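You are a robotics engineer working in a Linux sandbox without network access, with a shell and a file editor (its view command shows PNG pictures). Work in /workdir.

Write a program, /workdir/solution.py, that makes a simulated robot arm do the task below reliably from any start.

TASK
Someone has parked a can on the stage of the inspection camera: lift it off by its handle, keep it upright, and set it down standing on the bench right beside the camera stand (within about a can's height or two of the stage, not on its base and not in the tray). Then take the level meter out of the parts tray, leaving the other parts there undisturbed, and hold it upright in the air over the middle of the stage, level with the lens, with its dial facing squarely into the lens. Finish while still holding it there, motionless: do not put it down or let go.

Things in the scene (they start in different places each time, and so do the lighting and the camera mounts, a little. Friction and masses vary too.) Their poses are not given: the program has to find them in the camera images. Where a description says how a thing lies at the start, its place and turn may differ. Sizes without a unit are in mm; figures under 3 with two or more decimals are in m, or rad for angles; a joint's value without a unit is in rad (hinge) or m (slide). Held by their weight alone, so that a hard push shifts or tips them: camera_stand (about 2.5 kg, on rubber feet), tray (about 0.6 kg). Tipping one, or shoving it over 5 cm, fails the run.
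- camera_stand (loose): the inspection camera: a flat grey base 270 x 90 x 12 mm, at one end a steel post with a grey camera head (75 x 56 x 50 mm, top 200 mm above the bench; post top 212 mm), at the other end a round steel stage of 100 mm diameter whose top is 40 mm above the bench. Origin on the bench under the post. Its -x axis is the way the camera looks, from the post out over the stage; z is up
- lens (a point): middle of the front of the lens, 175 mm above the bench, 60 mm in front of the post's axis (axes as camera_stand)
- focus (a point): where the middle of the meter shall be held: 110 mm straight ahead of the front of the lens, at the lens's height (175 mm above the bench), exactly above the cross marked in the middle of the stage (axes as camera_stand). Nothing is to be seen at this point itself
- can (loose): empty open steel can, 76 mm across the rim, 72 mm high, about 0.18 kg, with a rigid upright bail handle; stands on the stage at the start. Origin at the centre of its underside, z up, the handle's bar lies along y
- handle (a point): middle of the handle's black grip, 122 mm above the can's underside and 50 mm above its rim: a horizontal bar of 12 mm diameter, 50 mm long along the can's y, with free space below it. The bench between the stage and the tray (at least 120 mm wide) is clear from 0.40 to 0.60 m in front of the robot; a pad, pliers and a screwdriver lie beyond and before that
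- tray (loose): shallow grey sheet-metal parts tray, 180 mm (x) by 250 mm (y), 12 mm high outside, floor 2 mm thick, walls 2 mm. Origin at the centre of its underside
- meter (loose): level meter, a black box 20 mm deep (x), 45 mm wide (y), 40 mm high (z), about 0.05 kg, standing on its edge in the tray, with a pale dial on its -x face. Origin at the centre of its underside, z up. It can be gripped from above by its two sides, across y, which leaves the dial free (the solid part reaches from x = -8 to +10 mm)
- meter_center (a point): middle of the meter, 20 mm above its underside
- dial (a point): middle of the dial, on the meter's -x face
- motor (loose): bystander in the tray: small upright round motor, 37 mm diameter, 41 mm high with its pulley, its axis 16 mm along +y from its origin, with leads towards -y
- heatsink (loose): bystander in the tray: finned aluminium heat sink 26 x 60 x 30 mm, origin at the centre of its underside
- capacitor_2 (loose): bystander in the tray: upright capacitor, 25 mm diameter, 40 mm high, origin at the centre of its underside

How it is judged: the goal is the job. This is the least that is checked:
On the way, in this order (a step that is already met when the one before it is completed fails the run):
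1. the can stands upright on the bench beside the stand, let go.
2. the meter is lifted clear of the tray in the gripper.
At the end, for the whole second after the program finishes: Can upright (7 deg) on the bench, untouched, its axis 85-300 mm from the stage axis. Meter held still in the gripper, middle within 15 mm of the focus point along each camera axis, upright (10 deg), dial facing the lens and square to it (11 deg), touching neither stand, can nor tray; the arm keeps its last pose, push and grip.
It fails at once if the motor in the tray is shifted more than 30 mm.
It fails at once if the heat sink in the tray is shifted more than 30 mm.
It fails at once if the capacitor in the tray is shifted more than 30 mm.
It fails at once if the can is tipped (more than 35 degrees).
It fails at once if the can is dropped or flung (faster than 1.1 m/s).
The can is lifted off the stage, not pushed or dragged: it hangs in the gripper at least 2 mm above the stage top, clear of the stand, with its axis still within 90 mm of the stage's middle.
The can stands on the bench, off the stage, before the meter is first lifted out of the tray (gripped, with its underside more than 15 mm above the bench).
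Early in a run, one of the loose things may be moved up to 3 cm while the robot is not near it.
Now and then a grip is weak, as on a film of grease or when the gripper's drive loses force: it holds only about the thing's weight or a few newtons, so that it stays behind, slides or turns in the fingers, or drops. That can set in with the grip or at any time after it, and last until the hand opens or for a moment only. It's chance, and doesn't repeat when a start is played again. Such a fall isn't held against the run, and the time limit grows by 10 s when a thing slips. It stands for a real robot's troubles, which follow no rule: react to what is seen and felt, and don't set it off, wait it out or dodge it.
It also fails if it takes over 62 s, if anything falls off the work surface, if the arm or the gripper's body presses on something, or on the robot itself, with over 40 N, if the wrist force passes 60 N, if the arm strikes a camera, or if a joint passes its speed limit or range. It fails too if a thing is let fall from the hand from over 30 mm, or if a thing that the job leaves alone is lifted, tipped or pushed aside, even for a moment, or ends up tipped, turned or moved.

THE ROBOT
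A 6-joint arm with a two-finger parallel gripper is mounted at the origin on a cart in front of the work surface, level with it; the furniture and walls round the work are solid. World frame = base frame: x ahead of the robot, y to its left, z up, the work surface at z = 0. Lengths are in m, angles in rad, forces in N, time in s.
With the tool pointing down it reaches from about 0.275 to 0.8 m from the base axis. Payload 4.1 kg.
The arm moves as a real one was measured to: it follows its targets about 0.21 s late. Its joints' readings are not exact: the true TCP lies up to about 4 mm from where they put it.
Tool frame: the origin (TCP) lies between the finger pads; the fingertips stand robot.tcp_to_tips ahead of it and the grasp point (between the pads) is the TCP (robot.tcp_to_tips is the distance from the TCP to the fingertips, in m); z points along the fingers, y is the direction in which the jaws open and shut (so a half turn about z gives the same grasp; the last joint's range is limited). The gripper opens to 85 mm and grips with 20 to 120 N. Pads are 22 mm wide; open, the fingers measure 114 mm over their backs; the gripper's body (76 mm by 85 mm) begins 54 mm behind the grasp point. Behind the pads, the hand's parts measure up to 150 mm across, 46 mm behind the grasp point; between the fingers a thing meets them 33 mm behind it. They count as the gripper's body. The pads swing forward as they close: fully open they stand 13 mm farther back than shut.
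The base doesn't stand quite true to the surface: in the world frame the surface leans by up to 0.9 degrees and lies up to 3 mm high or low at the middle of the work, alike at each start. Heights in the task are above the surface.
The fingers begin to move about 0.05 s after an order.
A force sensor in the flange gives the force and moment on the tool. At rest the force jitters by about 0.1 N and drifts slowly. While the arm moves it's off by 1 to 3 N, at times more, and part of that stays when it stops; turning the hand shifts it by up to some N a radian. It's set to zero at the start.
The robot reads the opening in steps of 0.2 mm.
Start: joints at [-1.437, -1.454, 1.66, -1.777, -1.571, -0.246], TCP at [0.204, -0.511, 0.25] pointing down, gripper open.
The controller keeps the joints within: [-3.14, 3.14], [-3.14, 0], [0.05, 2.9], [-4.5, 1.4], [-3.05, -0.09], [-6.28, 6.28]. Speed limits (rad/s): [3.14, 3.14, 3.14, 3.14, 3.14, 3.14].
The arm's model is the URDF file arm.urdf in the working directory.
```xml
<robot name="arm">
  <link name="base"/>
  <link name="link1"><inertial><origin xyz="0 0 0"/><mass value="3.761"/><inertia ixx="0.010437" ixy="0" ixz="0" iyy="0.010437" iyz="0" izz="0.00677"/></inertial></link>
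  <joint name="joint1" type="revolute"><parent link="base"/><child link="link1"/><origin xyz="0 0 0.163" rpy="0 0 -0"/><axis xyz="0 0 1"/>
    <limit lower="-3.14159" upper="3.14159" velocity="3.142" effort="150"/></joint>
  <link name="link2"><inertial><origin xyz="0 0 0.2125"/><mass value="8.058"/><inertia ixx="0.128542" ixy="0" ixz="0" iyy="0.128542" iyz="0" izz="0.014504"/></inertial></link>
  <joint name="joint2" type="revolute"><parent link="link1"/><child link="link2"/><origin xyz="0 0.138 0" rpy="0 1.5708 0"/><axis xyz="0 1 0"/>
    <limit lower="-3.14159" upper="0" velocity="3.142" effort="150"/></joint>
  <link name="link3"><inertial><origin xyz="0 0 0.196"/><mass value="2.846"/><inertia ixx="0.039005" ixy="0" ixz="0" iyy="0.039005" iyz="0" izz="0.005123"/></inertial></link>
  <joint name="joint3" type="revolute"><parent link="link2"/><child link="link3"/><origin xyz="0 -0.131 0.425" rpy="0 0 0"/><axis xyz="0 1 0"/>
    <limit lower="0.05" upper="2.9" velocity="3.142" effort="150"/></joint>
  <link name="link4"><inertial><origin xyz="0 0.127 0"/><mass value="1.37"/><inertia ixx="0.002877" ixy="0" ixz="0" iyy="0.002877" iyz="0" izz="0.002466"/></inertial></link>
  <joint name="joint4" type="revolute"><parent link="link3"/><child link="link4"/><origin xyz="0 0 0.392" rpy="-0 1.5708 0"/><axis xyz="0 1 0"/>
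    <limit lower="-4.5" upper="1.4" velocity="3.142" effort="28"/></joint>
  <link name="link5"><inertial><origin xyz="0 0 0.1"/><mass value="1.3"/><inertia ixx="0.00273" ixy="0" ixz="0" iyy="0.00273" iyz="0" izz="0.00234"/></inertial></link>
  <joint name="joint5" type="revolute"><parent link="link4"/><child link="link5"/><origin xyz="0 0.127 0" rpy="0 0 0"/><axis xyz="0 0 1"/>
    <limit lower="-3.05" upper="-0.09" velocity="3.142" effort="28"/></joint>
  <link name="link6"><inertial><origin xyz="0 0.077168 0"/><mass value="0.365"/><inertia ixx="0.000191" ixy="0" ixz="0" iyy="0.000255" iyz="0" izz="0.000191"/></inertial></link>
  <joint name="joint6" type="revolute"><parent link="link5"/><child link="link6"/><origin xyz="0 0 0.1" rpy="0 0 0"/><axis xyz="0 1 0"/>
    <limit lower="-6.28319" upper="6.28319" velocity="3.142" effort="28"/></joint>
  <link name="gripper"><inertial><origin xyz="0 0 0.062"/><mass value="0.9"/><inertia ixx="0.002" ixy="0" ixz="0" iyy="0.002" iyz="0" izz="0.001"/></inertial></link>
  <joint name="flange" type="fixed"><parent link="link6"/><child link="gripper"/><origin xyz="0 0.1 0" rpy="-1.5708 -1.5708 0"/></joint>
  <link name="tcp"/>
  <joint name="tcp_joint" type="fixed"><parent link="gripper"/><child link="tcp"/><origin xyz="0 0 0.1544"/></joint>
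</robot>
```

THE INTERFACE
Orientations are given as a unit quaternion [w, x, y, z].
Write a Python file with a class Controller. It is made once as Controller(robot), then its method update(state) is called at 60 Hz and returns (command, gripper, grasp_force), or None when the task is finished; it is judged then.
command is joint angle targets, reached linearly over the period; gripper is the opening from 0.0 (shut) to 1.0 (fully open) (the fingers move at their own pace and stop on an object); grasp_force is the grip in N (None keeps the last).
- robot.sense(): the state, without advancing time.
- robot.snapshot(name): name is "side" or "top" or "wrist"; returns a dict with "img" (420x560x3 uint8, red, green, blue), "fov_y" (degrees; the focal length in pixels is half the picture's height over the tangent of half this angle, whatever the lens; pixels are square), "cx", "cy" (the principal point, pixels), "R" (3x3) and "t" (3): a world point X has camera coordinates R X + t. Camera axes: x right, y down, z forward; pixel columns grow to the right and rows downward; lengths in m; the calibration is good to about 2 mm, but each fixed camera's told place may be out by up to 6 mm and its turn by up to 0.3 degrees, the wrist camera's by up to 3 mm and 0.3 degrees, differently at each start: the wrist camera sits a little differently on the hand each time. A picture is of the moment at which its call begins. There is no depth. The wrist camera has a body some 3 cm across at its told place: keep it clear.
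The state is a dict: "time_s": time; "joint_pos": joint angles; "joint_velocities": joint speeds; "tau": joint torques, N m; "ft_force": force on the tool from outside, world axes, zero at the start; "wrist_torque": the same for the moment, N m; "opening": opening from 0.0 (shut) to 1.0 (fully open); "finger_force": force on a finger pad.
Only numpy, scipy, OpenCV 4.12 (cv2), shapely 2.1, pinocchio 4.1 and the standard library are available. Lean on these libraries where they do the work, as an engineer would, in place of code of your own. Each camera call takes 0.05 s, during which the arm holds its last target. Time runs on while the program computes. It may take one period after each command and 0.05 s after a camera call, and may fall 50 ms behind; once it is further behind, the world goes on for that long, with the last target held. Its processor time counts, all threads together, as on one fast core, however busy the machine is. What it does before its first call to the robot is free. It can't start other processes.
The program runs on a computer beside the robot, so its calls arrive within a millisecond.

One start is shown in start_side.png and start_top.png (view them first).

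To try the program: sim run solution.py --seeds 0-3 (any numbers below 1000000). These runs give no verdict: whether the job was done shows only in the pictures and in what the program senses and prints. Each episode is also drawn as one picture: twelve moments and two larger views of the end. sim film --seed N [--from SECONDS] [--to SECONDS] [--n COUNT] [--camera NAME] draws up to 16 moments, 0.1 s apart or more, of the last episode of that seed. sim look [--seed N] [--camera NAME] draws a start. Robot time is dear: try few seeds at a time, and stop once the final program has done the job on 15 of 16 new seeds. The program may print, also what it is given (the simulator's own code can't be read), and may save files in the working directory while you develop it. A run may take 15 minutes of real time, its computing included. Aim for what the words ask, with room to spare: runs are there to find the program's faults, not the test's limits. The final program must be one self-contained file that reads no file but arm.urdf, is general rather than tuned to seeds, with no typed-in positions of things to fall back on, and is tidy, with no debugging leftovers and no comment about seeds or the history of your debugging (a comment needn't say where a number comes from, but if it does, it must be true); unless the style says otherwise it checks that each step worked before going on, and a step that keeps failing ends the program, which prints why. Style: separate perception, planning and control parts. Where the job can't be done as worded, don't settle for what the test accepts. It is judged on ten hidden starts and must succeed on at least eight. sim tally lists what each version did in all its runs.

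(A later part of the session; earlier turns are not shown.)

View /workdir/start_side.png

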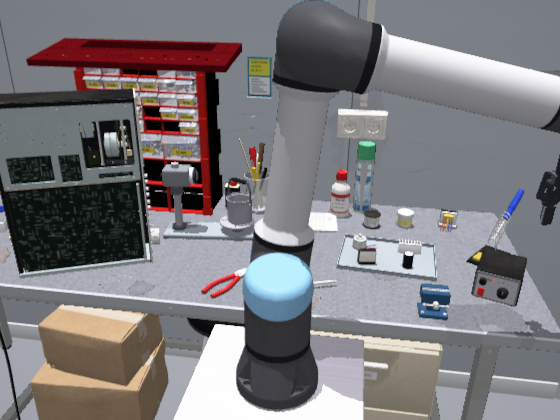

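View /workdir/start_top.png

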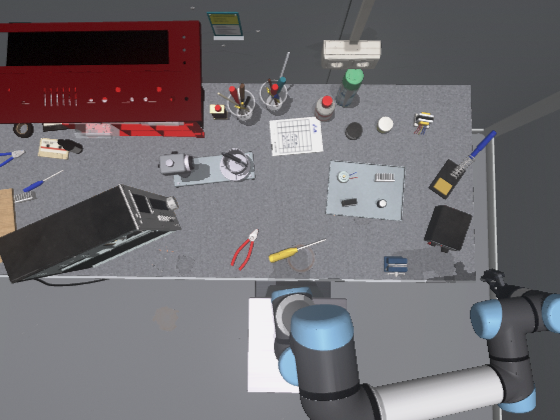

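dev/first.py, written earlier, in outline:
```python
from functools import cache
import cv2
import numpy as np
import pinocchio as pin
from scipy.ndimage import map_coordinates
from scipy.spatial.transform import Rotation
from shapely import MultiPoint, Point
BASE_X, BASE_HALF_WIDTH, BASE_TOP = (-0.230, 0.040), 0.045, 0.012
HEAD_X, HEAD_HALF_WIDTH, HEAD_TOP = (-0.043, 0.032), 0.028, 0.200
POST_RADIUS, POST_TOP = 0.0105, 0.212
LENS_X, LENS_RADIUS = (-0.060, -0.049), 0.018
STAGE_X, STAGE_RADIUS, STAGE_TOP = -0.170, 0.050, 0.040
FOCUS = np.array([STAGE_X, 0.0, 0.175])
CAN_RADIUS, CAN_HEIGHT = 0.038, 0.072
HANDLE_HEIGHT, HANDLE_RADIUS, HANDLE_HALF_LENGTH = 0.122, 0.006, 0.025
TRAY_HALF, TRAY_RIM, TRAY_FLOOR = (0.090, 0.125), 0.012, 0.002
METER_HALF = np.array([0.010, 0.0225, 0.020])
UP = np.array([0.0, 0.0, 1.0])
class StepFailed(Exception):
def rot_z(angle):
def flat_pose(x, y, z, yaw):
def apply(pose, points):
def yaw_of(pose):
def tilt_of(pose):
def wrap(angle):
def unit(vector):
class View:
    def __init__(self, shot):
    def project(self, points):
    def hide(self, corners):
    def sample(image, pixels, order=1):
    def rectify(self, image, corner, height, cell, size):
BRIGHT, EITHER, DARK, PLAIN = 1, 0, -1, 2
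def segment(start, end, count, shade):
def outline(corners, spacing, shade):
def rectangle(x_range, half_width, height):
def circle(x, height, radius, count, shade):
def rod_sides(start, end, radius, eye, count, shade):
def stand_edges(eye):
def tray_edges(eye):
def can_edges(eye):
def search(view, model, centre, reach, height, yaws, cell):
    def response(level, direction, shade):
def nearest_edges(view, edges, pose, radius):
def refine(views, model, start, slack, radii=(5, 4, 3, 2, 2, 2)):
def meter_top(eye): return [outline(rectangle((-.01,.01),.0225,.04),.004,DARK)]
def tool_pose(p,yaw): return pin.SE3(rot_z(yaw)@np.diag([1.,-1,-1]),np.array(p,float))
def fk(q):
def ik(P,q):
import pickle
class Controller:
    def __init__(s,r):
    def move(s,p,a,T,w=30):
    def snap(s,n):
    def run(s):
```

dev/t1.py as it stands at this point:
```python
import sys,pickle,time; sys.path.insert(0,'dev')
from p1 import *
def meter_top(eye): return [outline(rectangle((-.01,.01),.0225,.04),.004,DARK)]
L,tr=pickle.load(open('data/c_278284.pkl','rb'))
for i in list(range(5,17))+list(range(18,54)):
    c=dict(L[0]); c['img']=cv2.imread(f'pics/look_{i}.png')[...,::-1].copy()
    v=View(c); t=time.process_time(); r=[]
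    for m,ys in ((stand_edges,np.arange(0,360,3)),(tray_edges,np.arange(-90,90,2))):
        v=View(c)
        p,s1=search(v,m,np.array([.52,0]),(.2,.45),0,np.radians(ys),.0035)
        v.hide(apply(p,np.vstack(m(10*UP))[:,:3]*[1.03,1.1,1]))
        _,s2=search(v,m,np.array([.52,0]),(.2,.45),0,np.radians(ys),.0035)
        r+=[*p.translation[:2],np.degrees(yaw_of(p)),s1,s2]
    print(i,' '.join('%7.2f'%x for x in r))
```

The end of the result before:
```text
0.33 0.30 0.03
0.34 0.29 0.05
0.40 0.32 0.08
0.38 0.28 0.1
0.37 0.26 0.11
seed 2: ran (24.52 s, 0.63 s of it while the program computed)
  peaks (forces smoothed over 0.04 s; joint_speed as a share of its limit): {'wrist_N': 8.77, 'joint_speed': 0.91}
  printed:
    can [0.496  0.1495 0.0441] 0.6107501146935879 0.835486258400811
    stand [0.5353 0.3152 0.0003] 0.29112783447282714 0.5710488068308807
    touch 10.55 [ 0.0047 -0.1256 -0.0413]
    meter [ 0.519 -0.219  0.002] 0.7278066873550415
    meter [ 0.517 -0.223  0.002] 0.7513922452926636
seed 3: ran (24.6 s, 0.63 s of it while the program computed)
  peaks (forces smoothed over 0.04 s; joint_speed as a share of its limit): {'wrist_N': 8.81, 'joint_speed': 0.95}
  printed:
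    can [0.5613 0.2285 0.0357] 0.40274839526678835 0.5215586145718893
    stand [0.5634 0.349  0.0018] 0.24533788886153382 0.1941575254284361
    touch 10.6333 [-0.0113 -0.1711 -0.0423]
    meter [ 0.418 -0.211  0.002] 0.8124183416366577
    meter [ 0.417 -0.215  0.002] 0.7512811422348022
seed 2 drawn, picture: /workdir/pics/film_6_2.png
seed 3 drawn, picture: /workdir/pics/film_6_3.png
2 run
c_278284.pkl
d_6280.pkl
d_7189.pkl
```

```bash
cd /workdir; python3 - <<'E'
import pickle,cv2,numpy as np
for n,f in enumerate(['d_6280','d_7189']):
    L,tr=pickle.load(open(f'data/{f}.pkl','rb'))
    W=[c['img'][...,::-1] for c in L[1:]]; print(len(W))
    W=(W+[W[0]*0]*3)[:12]
    cv2.imwrite(f'm{n}.png',np.vstack([np.hstack(W[i:i+3]) for i in (0,3,6,9)]))
for s,q in tr[270:700:5]+tr[1100:1300:6]: print(round(s['time_s'],2),np.round(s['ft_force'],2),round(s['opening'],3),round(s['finger_force'],2))
E
```

View /workdir/m0.png

View /workdir/m1.png

```text
13
13
5.23 [0.27 1.15 0.23] 0.55 0.0
5.32 [0.42 1.21 0.09] 0.55 0.0
5.45 [0.4  0.97 0.28] 0.534 0.0
5.53 [0.15 1.16 0.37] 0.394 0.0
5.62 [0.1  1.03 0.43] 0.248 0.0
5.7 [ 0.18  0.88 -0.07] 0.127 31.37
5.78 [0.13 1.21 0.59] 0.127 31.37
5.87 [0.16 1.02 0.46] 0.127 31.38
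5.95 [0.05 1.12 0.45] 0.127 31.38
6.03 [0.13 1.19 0.49] 0.127 31.38
6.12 [0.08 0.99 0.42] 0.127 31.38
6.25 [0.25 0.88 0.3 ] 0.127 31.38
6.33 [ 0.31  1.05 -1.34] 0.127 31.25
6.42 [ 0.25  1.07 -1.7 ] 0.127 31.25
6.5 [-0.04  0.75 -2.15] 0.127 31.25
6.58 [ 0.49  0.88 -2.16] 0.127 31.25
6.67 [-0.08  0.84 -1.9 ] 0.127 31.25
6.75 [ 0.82  1.31 -1.55] 0.127 31.25
6.83 [ 0.52  1.11 -1.37] 0.127 31.25
6.92 [ 0.49  1.16 -1.43] 0.127 31.25
7.0 [ 0.43  1.23 -1.72] 0.127 31.25
7.08 [ 0.15  1.3  -1.57] 0.127 31.25
7.17 [ 0.32  1.1  -1.81] 0.127 31.25
7.35 [ 0.2   1.22 -1.63] 0.127 31.25
7.43 [ 0.22  1.14 -1.58] 0.127 31.25
7.52 [ 0.32  1.55 -1.84] 0.127 31.25
7.6 [ 0.31  1.71 -1.25] 0.127 31.25
7.68 [ 0.31  1.34 -1.44] 0.127 31.25
7.77 [-0.56  2.46 -1.75] 0.127 31.25
7.85 [-0.68  1.47 -1.75] 0.127 31.25
7.93 [-0.47  1.75 -1.4 ] 0.127 31.25
8.02 [ 0.08  2.07 -0.85] 0.127 31.25
8.1 [ 0.84  1.73 -0.02] 0.127 31.26
8.18 [ 0.02  1.33 -0.94] 0.127 31.25
8.27 [-0.51  1.98 -1.8 ] 0.127 31.25
8.35 [-0.11  2.2  -1.28] 0.127 31.25
8.43 [ 0.27  1.53 -1.73] 0.127 31.25
8.52 [-0.22  1.72 -1.39] 0.127 31.25
8.6 [-0.05  2.14 -1.74] 0.127 31.25
8.68 [-0.09  2.49 -0.9 ] 0.127 31.25
8.77 [-0.35  2.2  -0.92] 0.127 31.25
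8.85 [-0.52  2.38 -0.22] 0.127 31.25
8.93 [-0.26  2.66 -1.29] 0.127 31.25
9.02 [-0.9   2.14 -1.39] 0.127 31.25
9.1 [-0.34  2.31 -1.79] 0.127 31.25
9.18 [-0.04  2.2  -2.14] 0.127 31.25
9.27 [-0.16  2.22 -1.76] 0.127 31.25
9.35 [-0.03  2.47 -1.28] 0.127 31.25
9.43 [-0.16  2.72 -1.07] 0.127 31.25
9.52 [-0.48  2.26 -1.01] 0.127 31.25
9.6 [-0.35  2.13 -1.13] 0.127 31.25
9.68 [-0.25  2.32 -0.91] 0.127 31.25
9.77 [-0.2   2.35 -1.07] 0.127 31.25
9.85 [-0.42  2.27 -1.09] 0.127 31.25
9.93 [-0.42  2.05 -1.43] 0.127 31.25
10.02 [-0.46  2.29 -1.27] 0.127 31.25
10.1 [-0.31  2.32 -1.53] 0.127 31.25
10.18 [-0.49  1.95 -1.33] 0.127 31.25
10.27 [-0.17  2.04 -1.44] 0.127 31.25
10.35 [-0.4   2.3  -1.43] 0.127 31.25
10.43 [-0.24  2.24 -1.08] 0.127 31.25
10.52 [-0.23  2.35 -1.48] 0.127 31.25
10.6 [-3.02  3.25 11.25] 0.127 32.39
10.68 [-1.64  2.8   5.15] 0.127 31.85
10.77 [-0.32  2.23  1.  ] 0.127 31.46
10.85 [-0.21  2.11  0.12] 0.196 0.0
10.93 [-0.37  2.17  0.11] 0.341 0.0
11.02 [-0.4   2.1   0.19] 0.486 0.0
11.1 [-0.21  2.26  0.07] 0.598 0.0
11.18 [-0.11  2.05  0.1 ] 0.599 0.0
11.27 [-0.08  1.94  0.08] 0.599 0.0
11.35 [-0.13  2.12  0.05] 0.599 0.0
11.43 [-0.18  2.57 -0.58] 0.599 0.0
11.52 [-0.04  2.25 -1.98] 0.599 0.0
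11.6 [-0.53  2.31 -1.62] 0.599 0.0
11.68 [-0.62  2.14 -1.19] 0.599 0.0
11.77 [-0.18  2.77  0.77] 0.599 0.0
11.85 [0.22 1.61 1.36] 0.599 0.0
11.93 [-0.05  2.43  1.41] 0.599 0.0
12.02 [-0.29  2.3   0.2 ] 0.599 0.0
12.1 [-0.13  2.39 -0.24] 0.599 0.0
12.18 [-0.03  2.51 -0.25] 0.599 0.0
12.27 [ 0.01  2.19 -0.18] 0.599 0.0
12.35 [ 0.07  2.22 -0.34] 0.599 0.0
12.48 [-0.11  2.25 -0.28] 0.642 0.0
12.57 [ 0.02  2.22 -0.55] 0.78 0.0
19.52 [-3.7  -0.56 -0.57] 0.516 60.98
19.62 [-4.31 -0.59 -0.66] 0.516 60.98
19.72 [-3.75 -0.73 -0.68] 0.516 60.98
19.82 [-3.8  -0.49 -0.87] 0.516 60.98
19.92 [-3.9  -0.43 -0.92] 0.516 60.98
20.07 [-3.66 -0.31 -0.82] 0.516 60.98
20.17 [-3.89 -0.61 -1.28] 0.516 60.98
20.27 [-3.79 -0.01 -2.24] 0.516 60.98
20.37 [-4.14 -0.48 -2.63] 0.516 60.97
20.47 [-3.96  0.11 -1.59] 0.516 60.97
20.57 [-3.8  -0.55 -2.19] 0.516 60.96
20.67 [-3.13  0.12 -0.17] 0.516 60.96
20.77 [-3.13  0.03  0.5 ] 0.516 60.96
20.87 [-3.92 -1.24  0.21] 0.516 60.96
20.97 [-3.37 -0.76 -0.04] 0.516 60.96
21.07 [-3.79 -0.26 -0.51] 0.516 60.97
21.17 [-4.03 -1.15 -0.31] 0.516 60.98
21.27 [-4.15 -0.82 -0.71] 0.516 61.01
21.37 [-4.19 -0.91 -0.42] 0.516 61.03
21.47 [-4.55 -1.51 -0.53] 0.516 61.05
21.57 [-4.63 -1.5  -0.97] 0.516 61.07
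21.67 [-5.08 -0.29  0.28] 0.516 61.09
21.77 [-4.41 -0.56 -0.06] 0.516 61.12
21.87 [-3.45 -0.59  0.21] 0.516 61.14
21.97 [-4.72  0.13  0.1 ] 0.516 61.15
22.07 [-2.96  1.12  0.86] 0.516 61.16
22.17 [-4.15  1.99  0.5 ] 0.516 61.17
22.27 [-3.83  2.07 -0.51] 0.516 61.17
22.37 [-2.45  2.42 -0.38] 0.516 61.17
22.47 [-3.41  2.86 -0.89] 0.516 61.17
22.57 [-3.02  2.74 -0.81] 0.516 61.17
22.67 [-3.22  3.02 -0.67] 0.516 61.16
22.77 [-3.46  2.44 -0.36] 0.516 61.16
22.87 [-2.98  2.67 -0.46] 0.516 61.16
```

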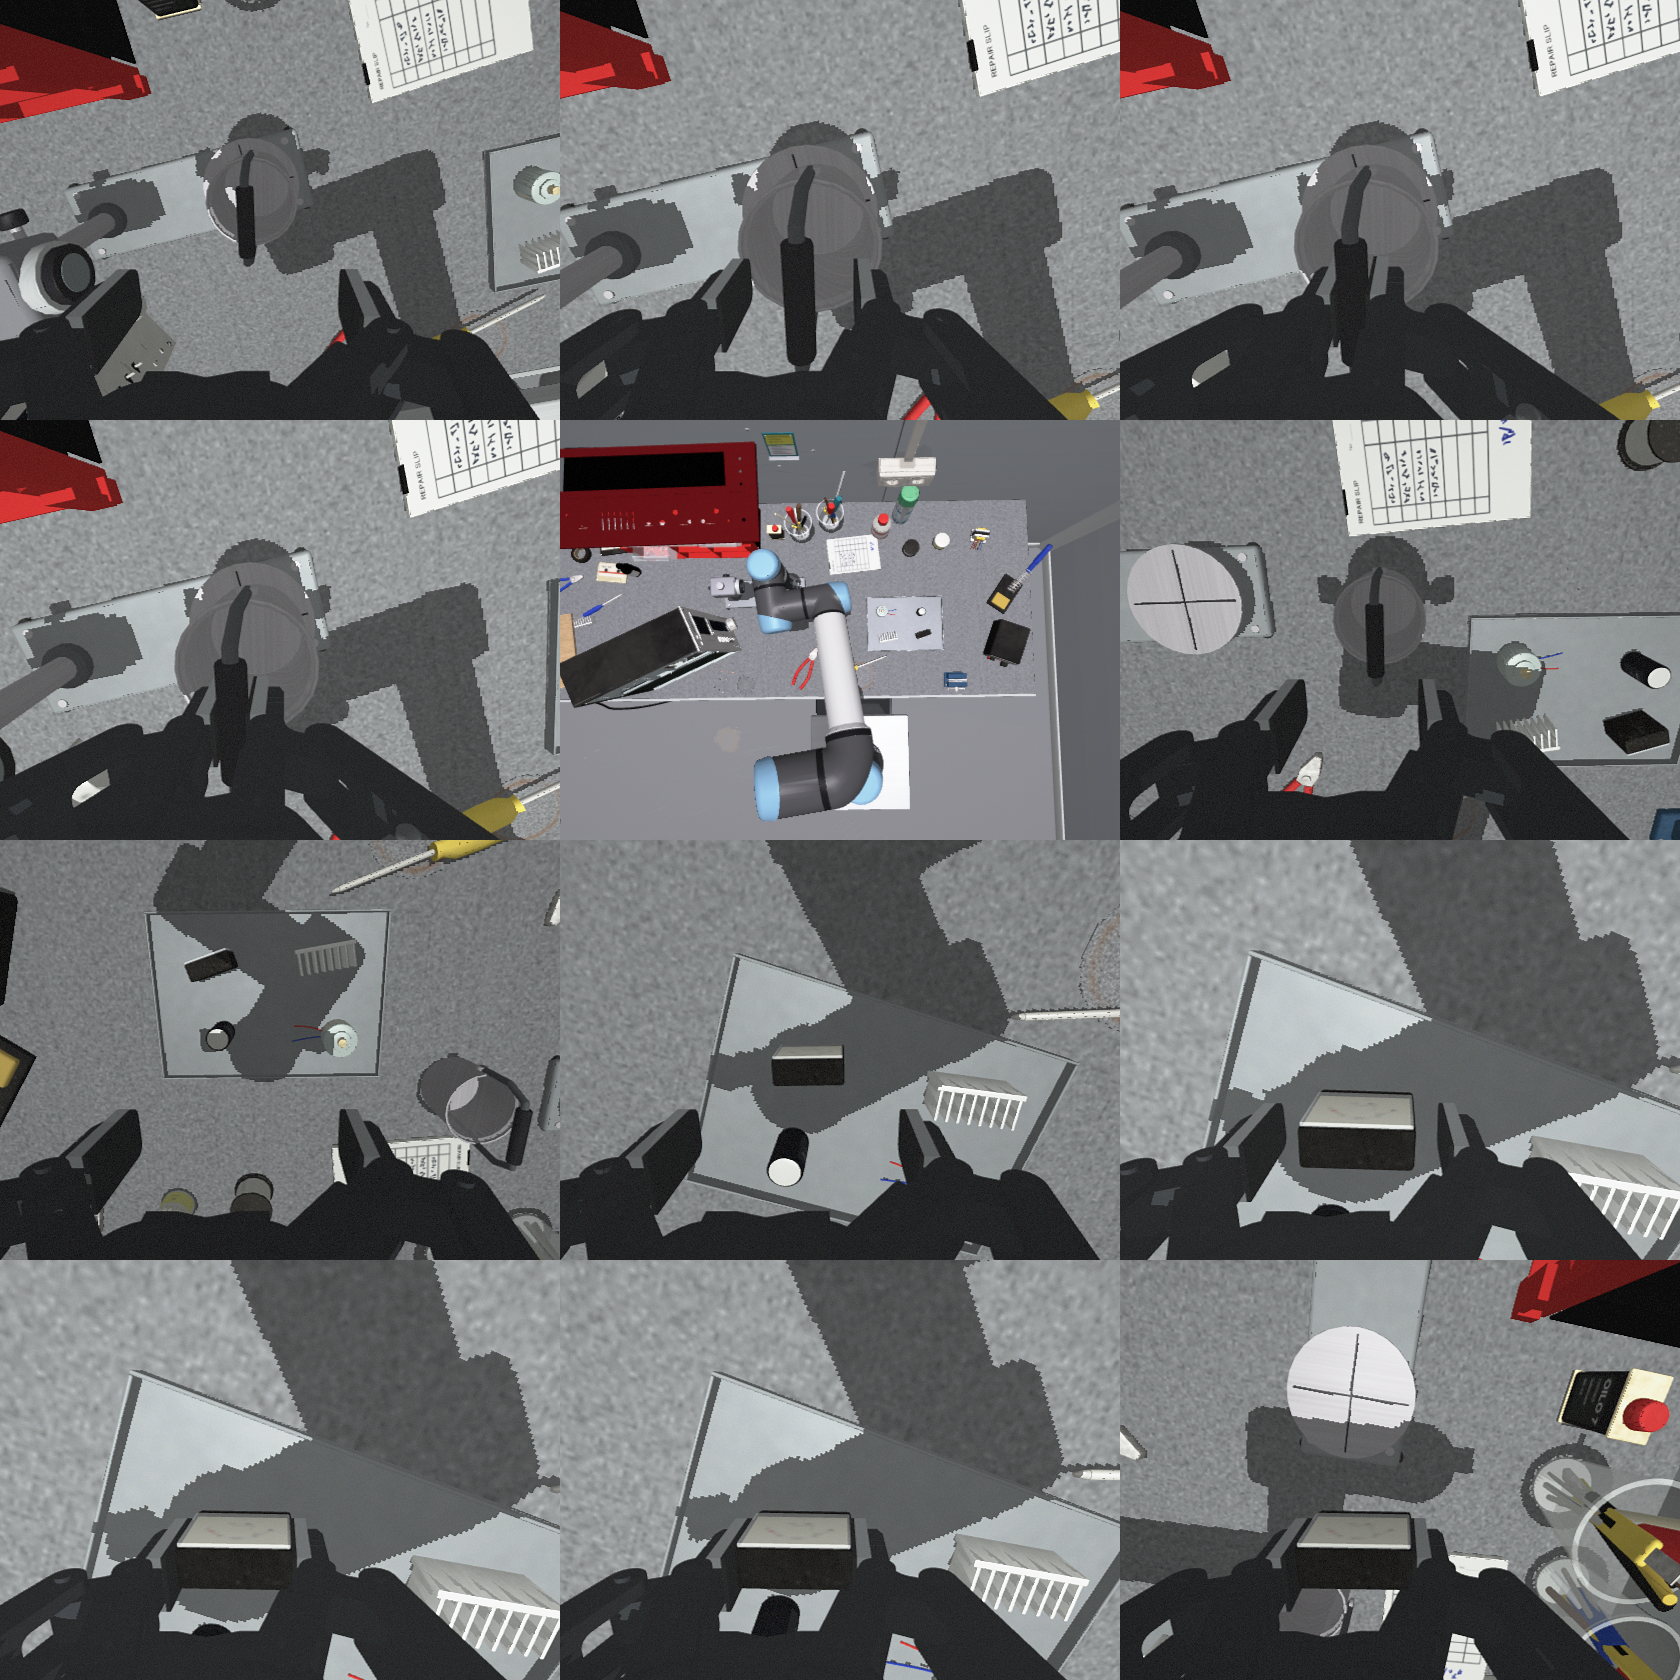

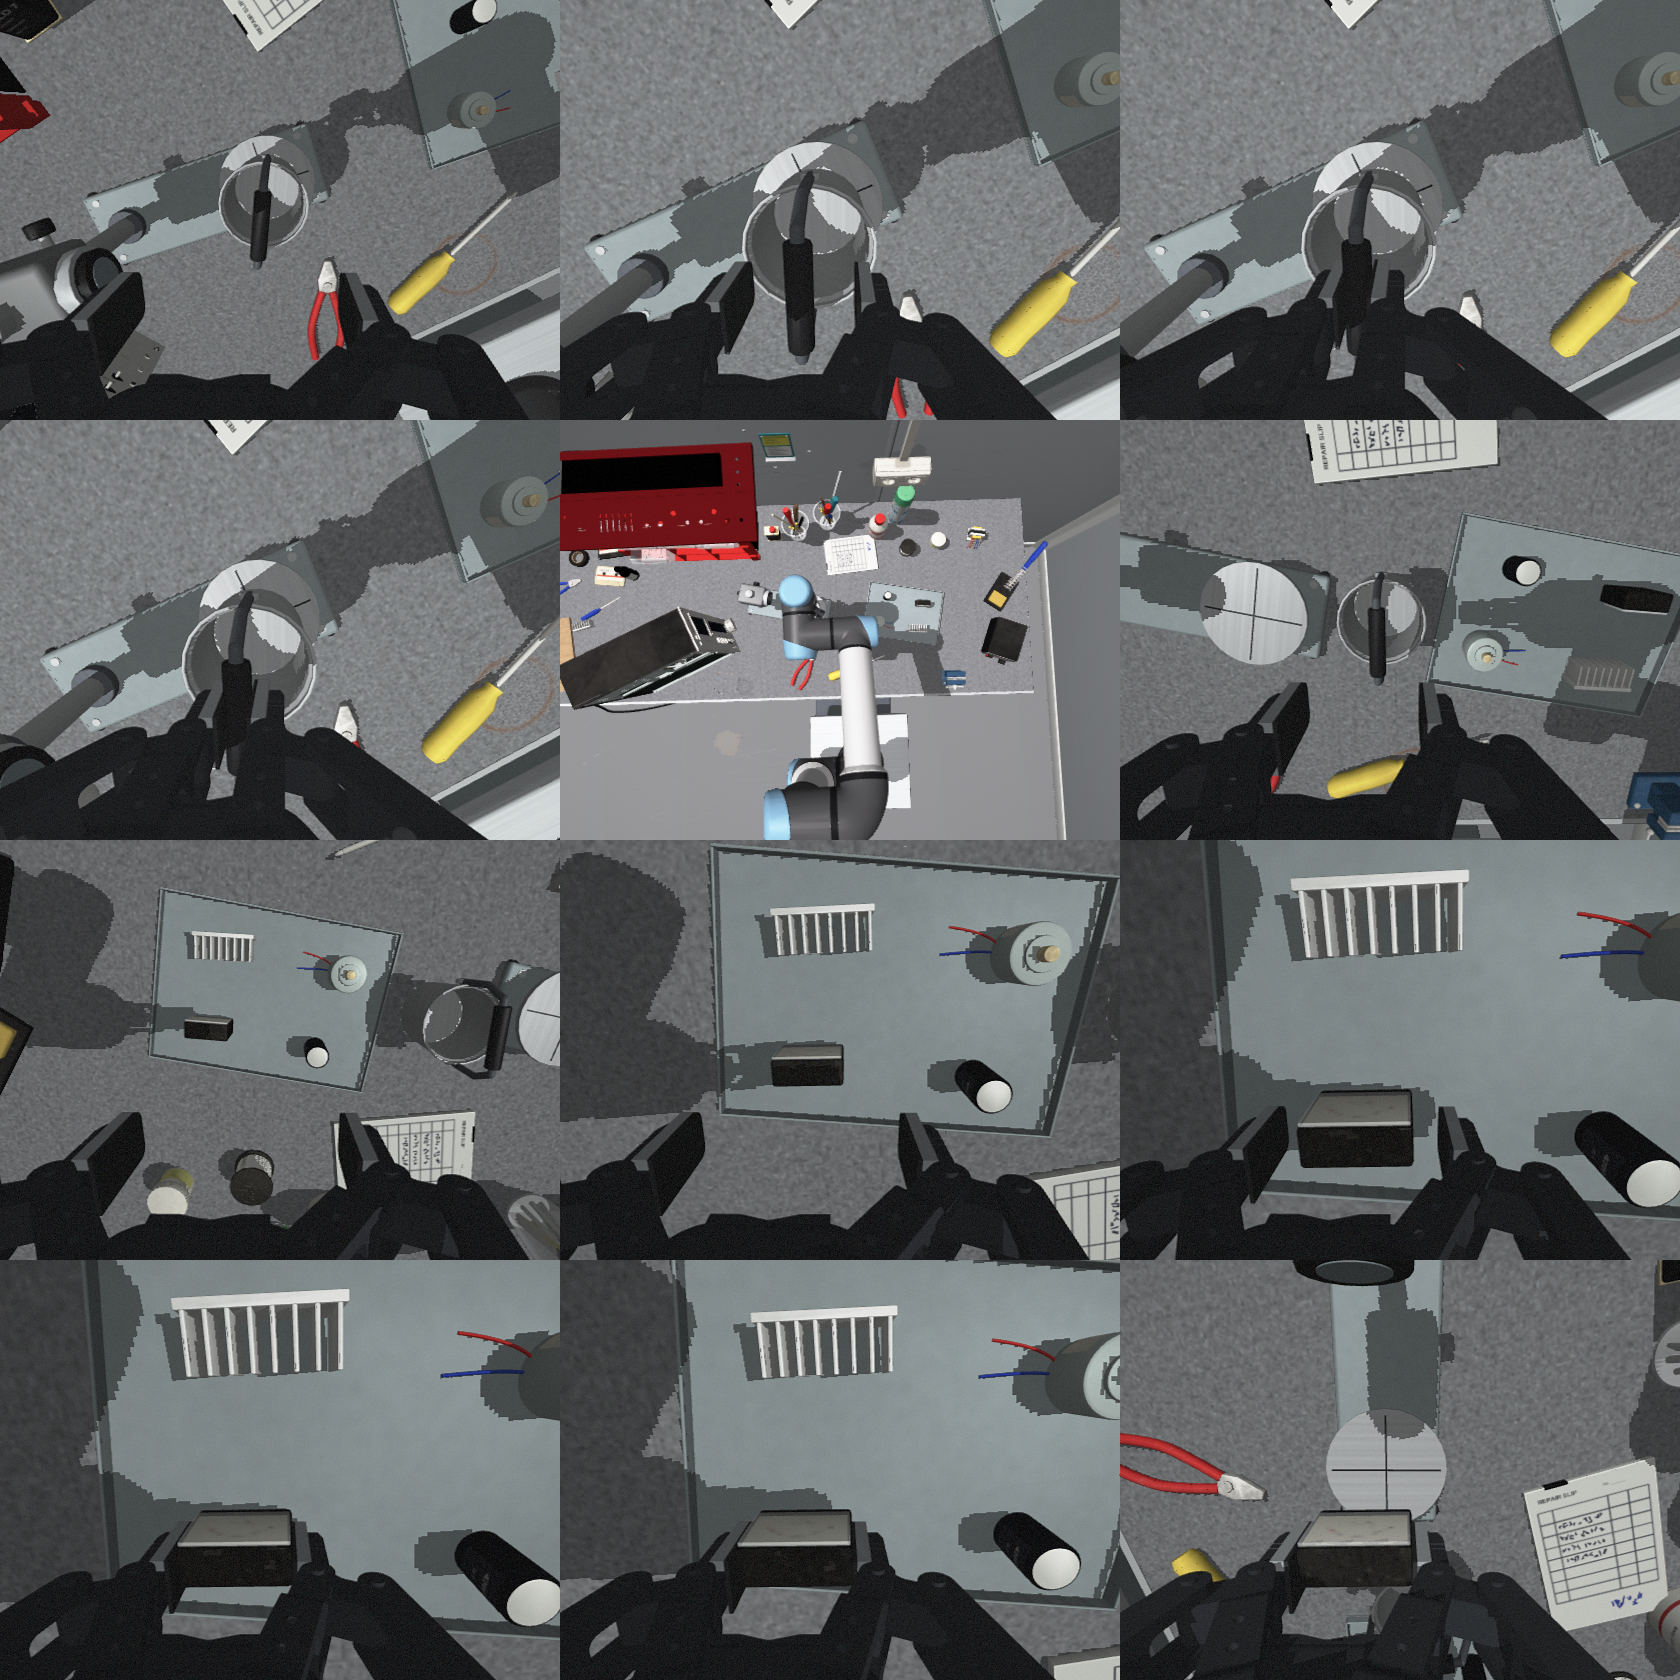

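```bash
cd /workdir; python3 - <<'E'
import pickle,cv2,numpy as np,sys
sys.path.insert(0,'dev')
from first import *
out=[]
for n,f in enumerate(['d_6280','d_7189']):
    L,tr=pickle.load(open(f'data/{f}.pkl','rb'))
    z=lambda i,x,y,w,h: cv2.resize((255*(L[i]['img'][y:y+h,x:x+w,::-1]/255)**.7).astype(np.uint8),(640,480),interpolation=cv2.INTER_CUBIC)
    out.append(np.hstack([z(9,155,230,160,120),z(1,150,130,200,150),z(13,200,160,160,120)]))
    v=View(L[9]);T=fk(L[9]['st']['joint_pos'])
    print(T.translation)
    for p in ([-.01,-.0225,.012],[-.01,.0225,.012],[.01,-.0225,.012],[.01,.0225,.012],[.01,-.0225,-.028],[.01,.0225,-.028]):
        print(p,v.project(T.act(np.array(p)*[1,1,-1])))
    print(v.gray[245:335,235].astype(int))
cv2.imwrite('m.png',np.vstack(out))
E
python3 dev/t1.py | awk '$10-$11<0.1'
```

View /workdir/m.png

```text
[ 0.417  -0.215   0.0301]
[-0.01, -0.0225, 0.012] [178.6731 332.9309]
[-0.01, 0.0225, 0.012] [293.49   332.8537]
[0.01, -0.0225, 0.012] [173.9275 287.2092]
[0.01, 0.0225, 0.012] [293.9546 287.158 ]
[0.01, -0.0225, -0.028] [199.7019 246.6166]
[0.01, 0.0225, -0.028] [291.4228 246.5975]
[ 96  98  99  97 100  68  28  11  97 102 101 108 143 148 146 148 146 144
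 143 146 149 151 156 156 153 157 157 161 160 160 162 157 149 151 154 164
 167 159 194 235 238 231 175  64  29  36  30  38  37  34  27  34  38  34
  31  34  36  35  29  36  37  35  42  35  39  29  35  38  30  29  41  35
  34  40  33  34  30  36  36  38  37  31  35  28  95 100  98 100  97  98]
[ 0.517  -0.223   0.0301]
[-0.01, -0.0225, 0.012] [178.7547 332.8432]
[-0.01, 0.0225, 0.012] [293.5463 332.7748]
[0.01, -0.0225, 0.012] [174.0169 287.1283]
[0.01, 0.0225, 0.012] [294.0163 287.0858]
[0.01, -0.0225, -0.028] [199.769  246.5615]
[0.01, 0.0225, -0.028] [291.4738 246.5487]
[ 82  74  76  78  78  27   4  42  56  56  55  85  87  86  89  87  90  84
  88  91  93  92  91  93  95  93  97  99  97  93  91  84  93  97 102  99
  98 150 168 169 143  61  21  21  17  22  15  20  26  28  30  34  37  37
  17  30  20  11  15  17  20  13  11  22   8  24  27  11  25  10  24  22
  27  21  22  24  30  13  28  19  32  12 100 132 133 132 133 131 134 130]
13    0.52    0.29   96.00    0.46    0.35    0.46   -0.21   -2.00    0.38    0.28
29    0.51    0.31   78.00    0.48    0.36    0.46   -0.08   -4.00    0.34    0.29
31    0.52    0.23   90.00    0.50    0.37    0.50   -0.24   10.00    0.33    0.30
51    0.56    0.36  102.00    0.52    0.36    0.48   -0.22   10.00    0.40    0.32
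```

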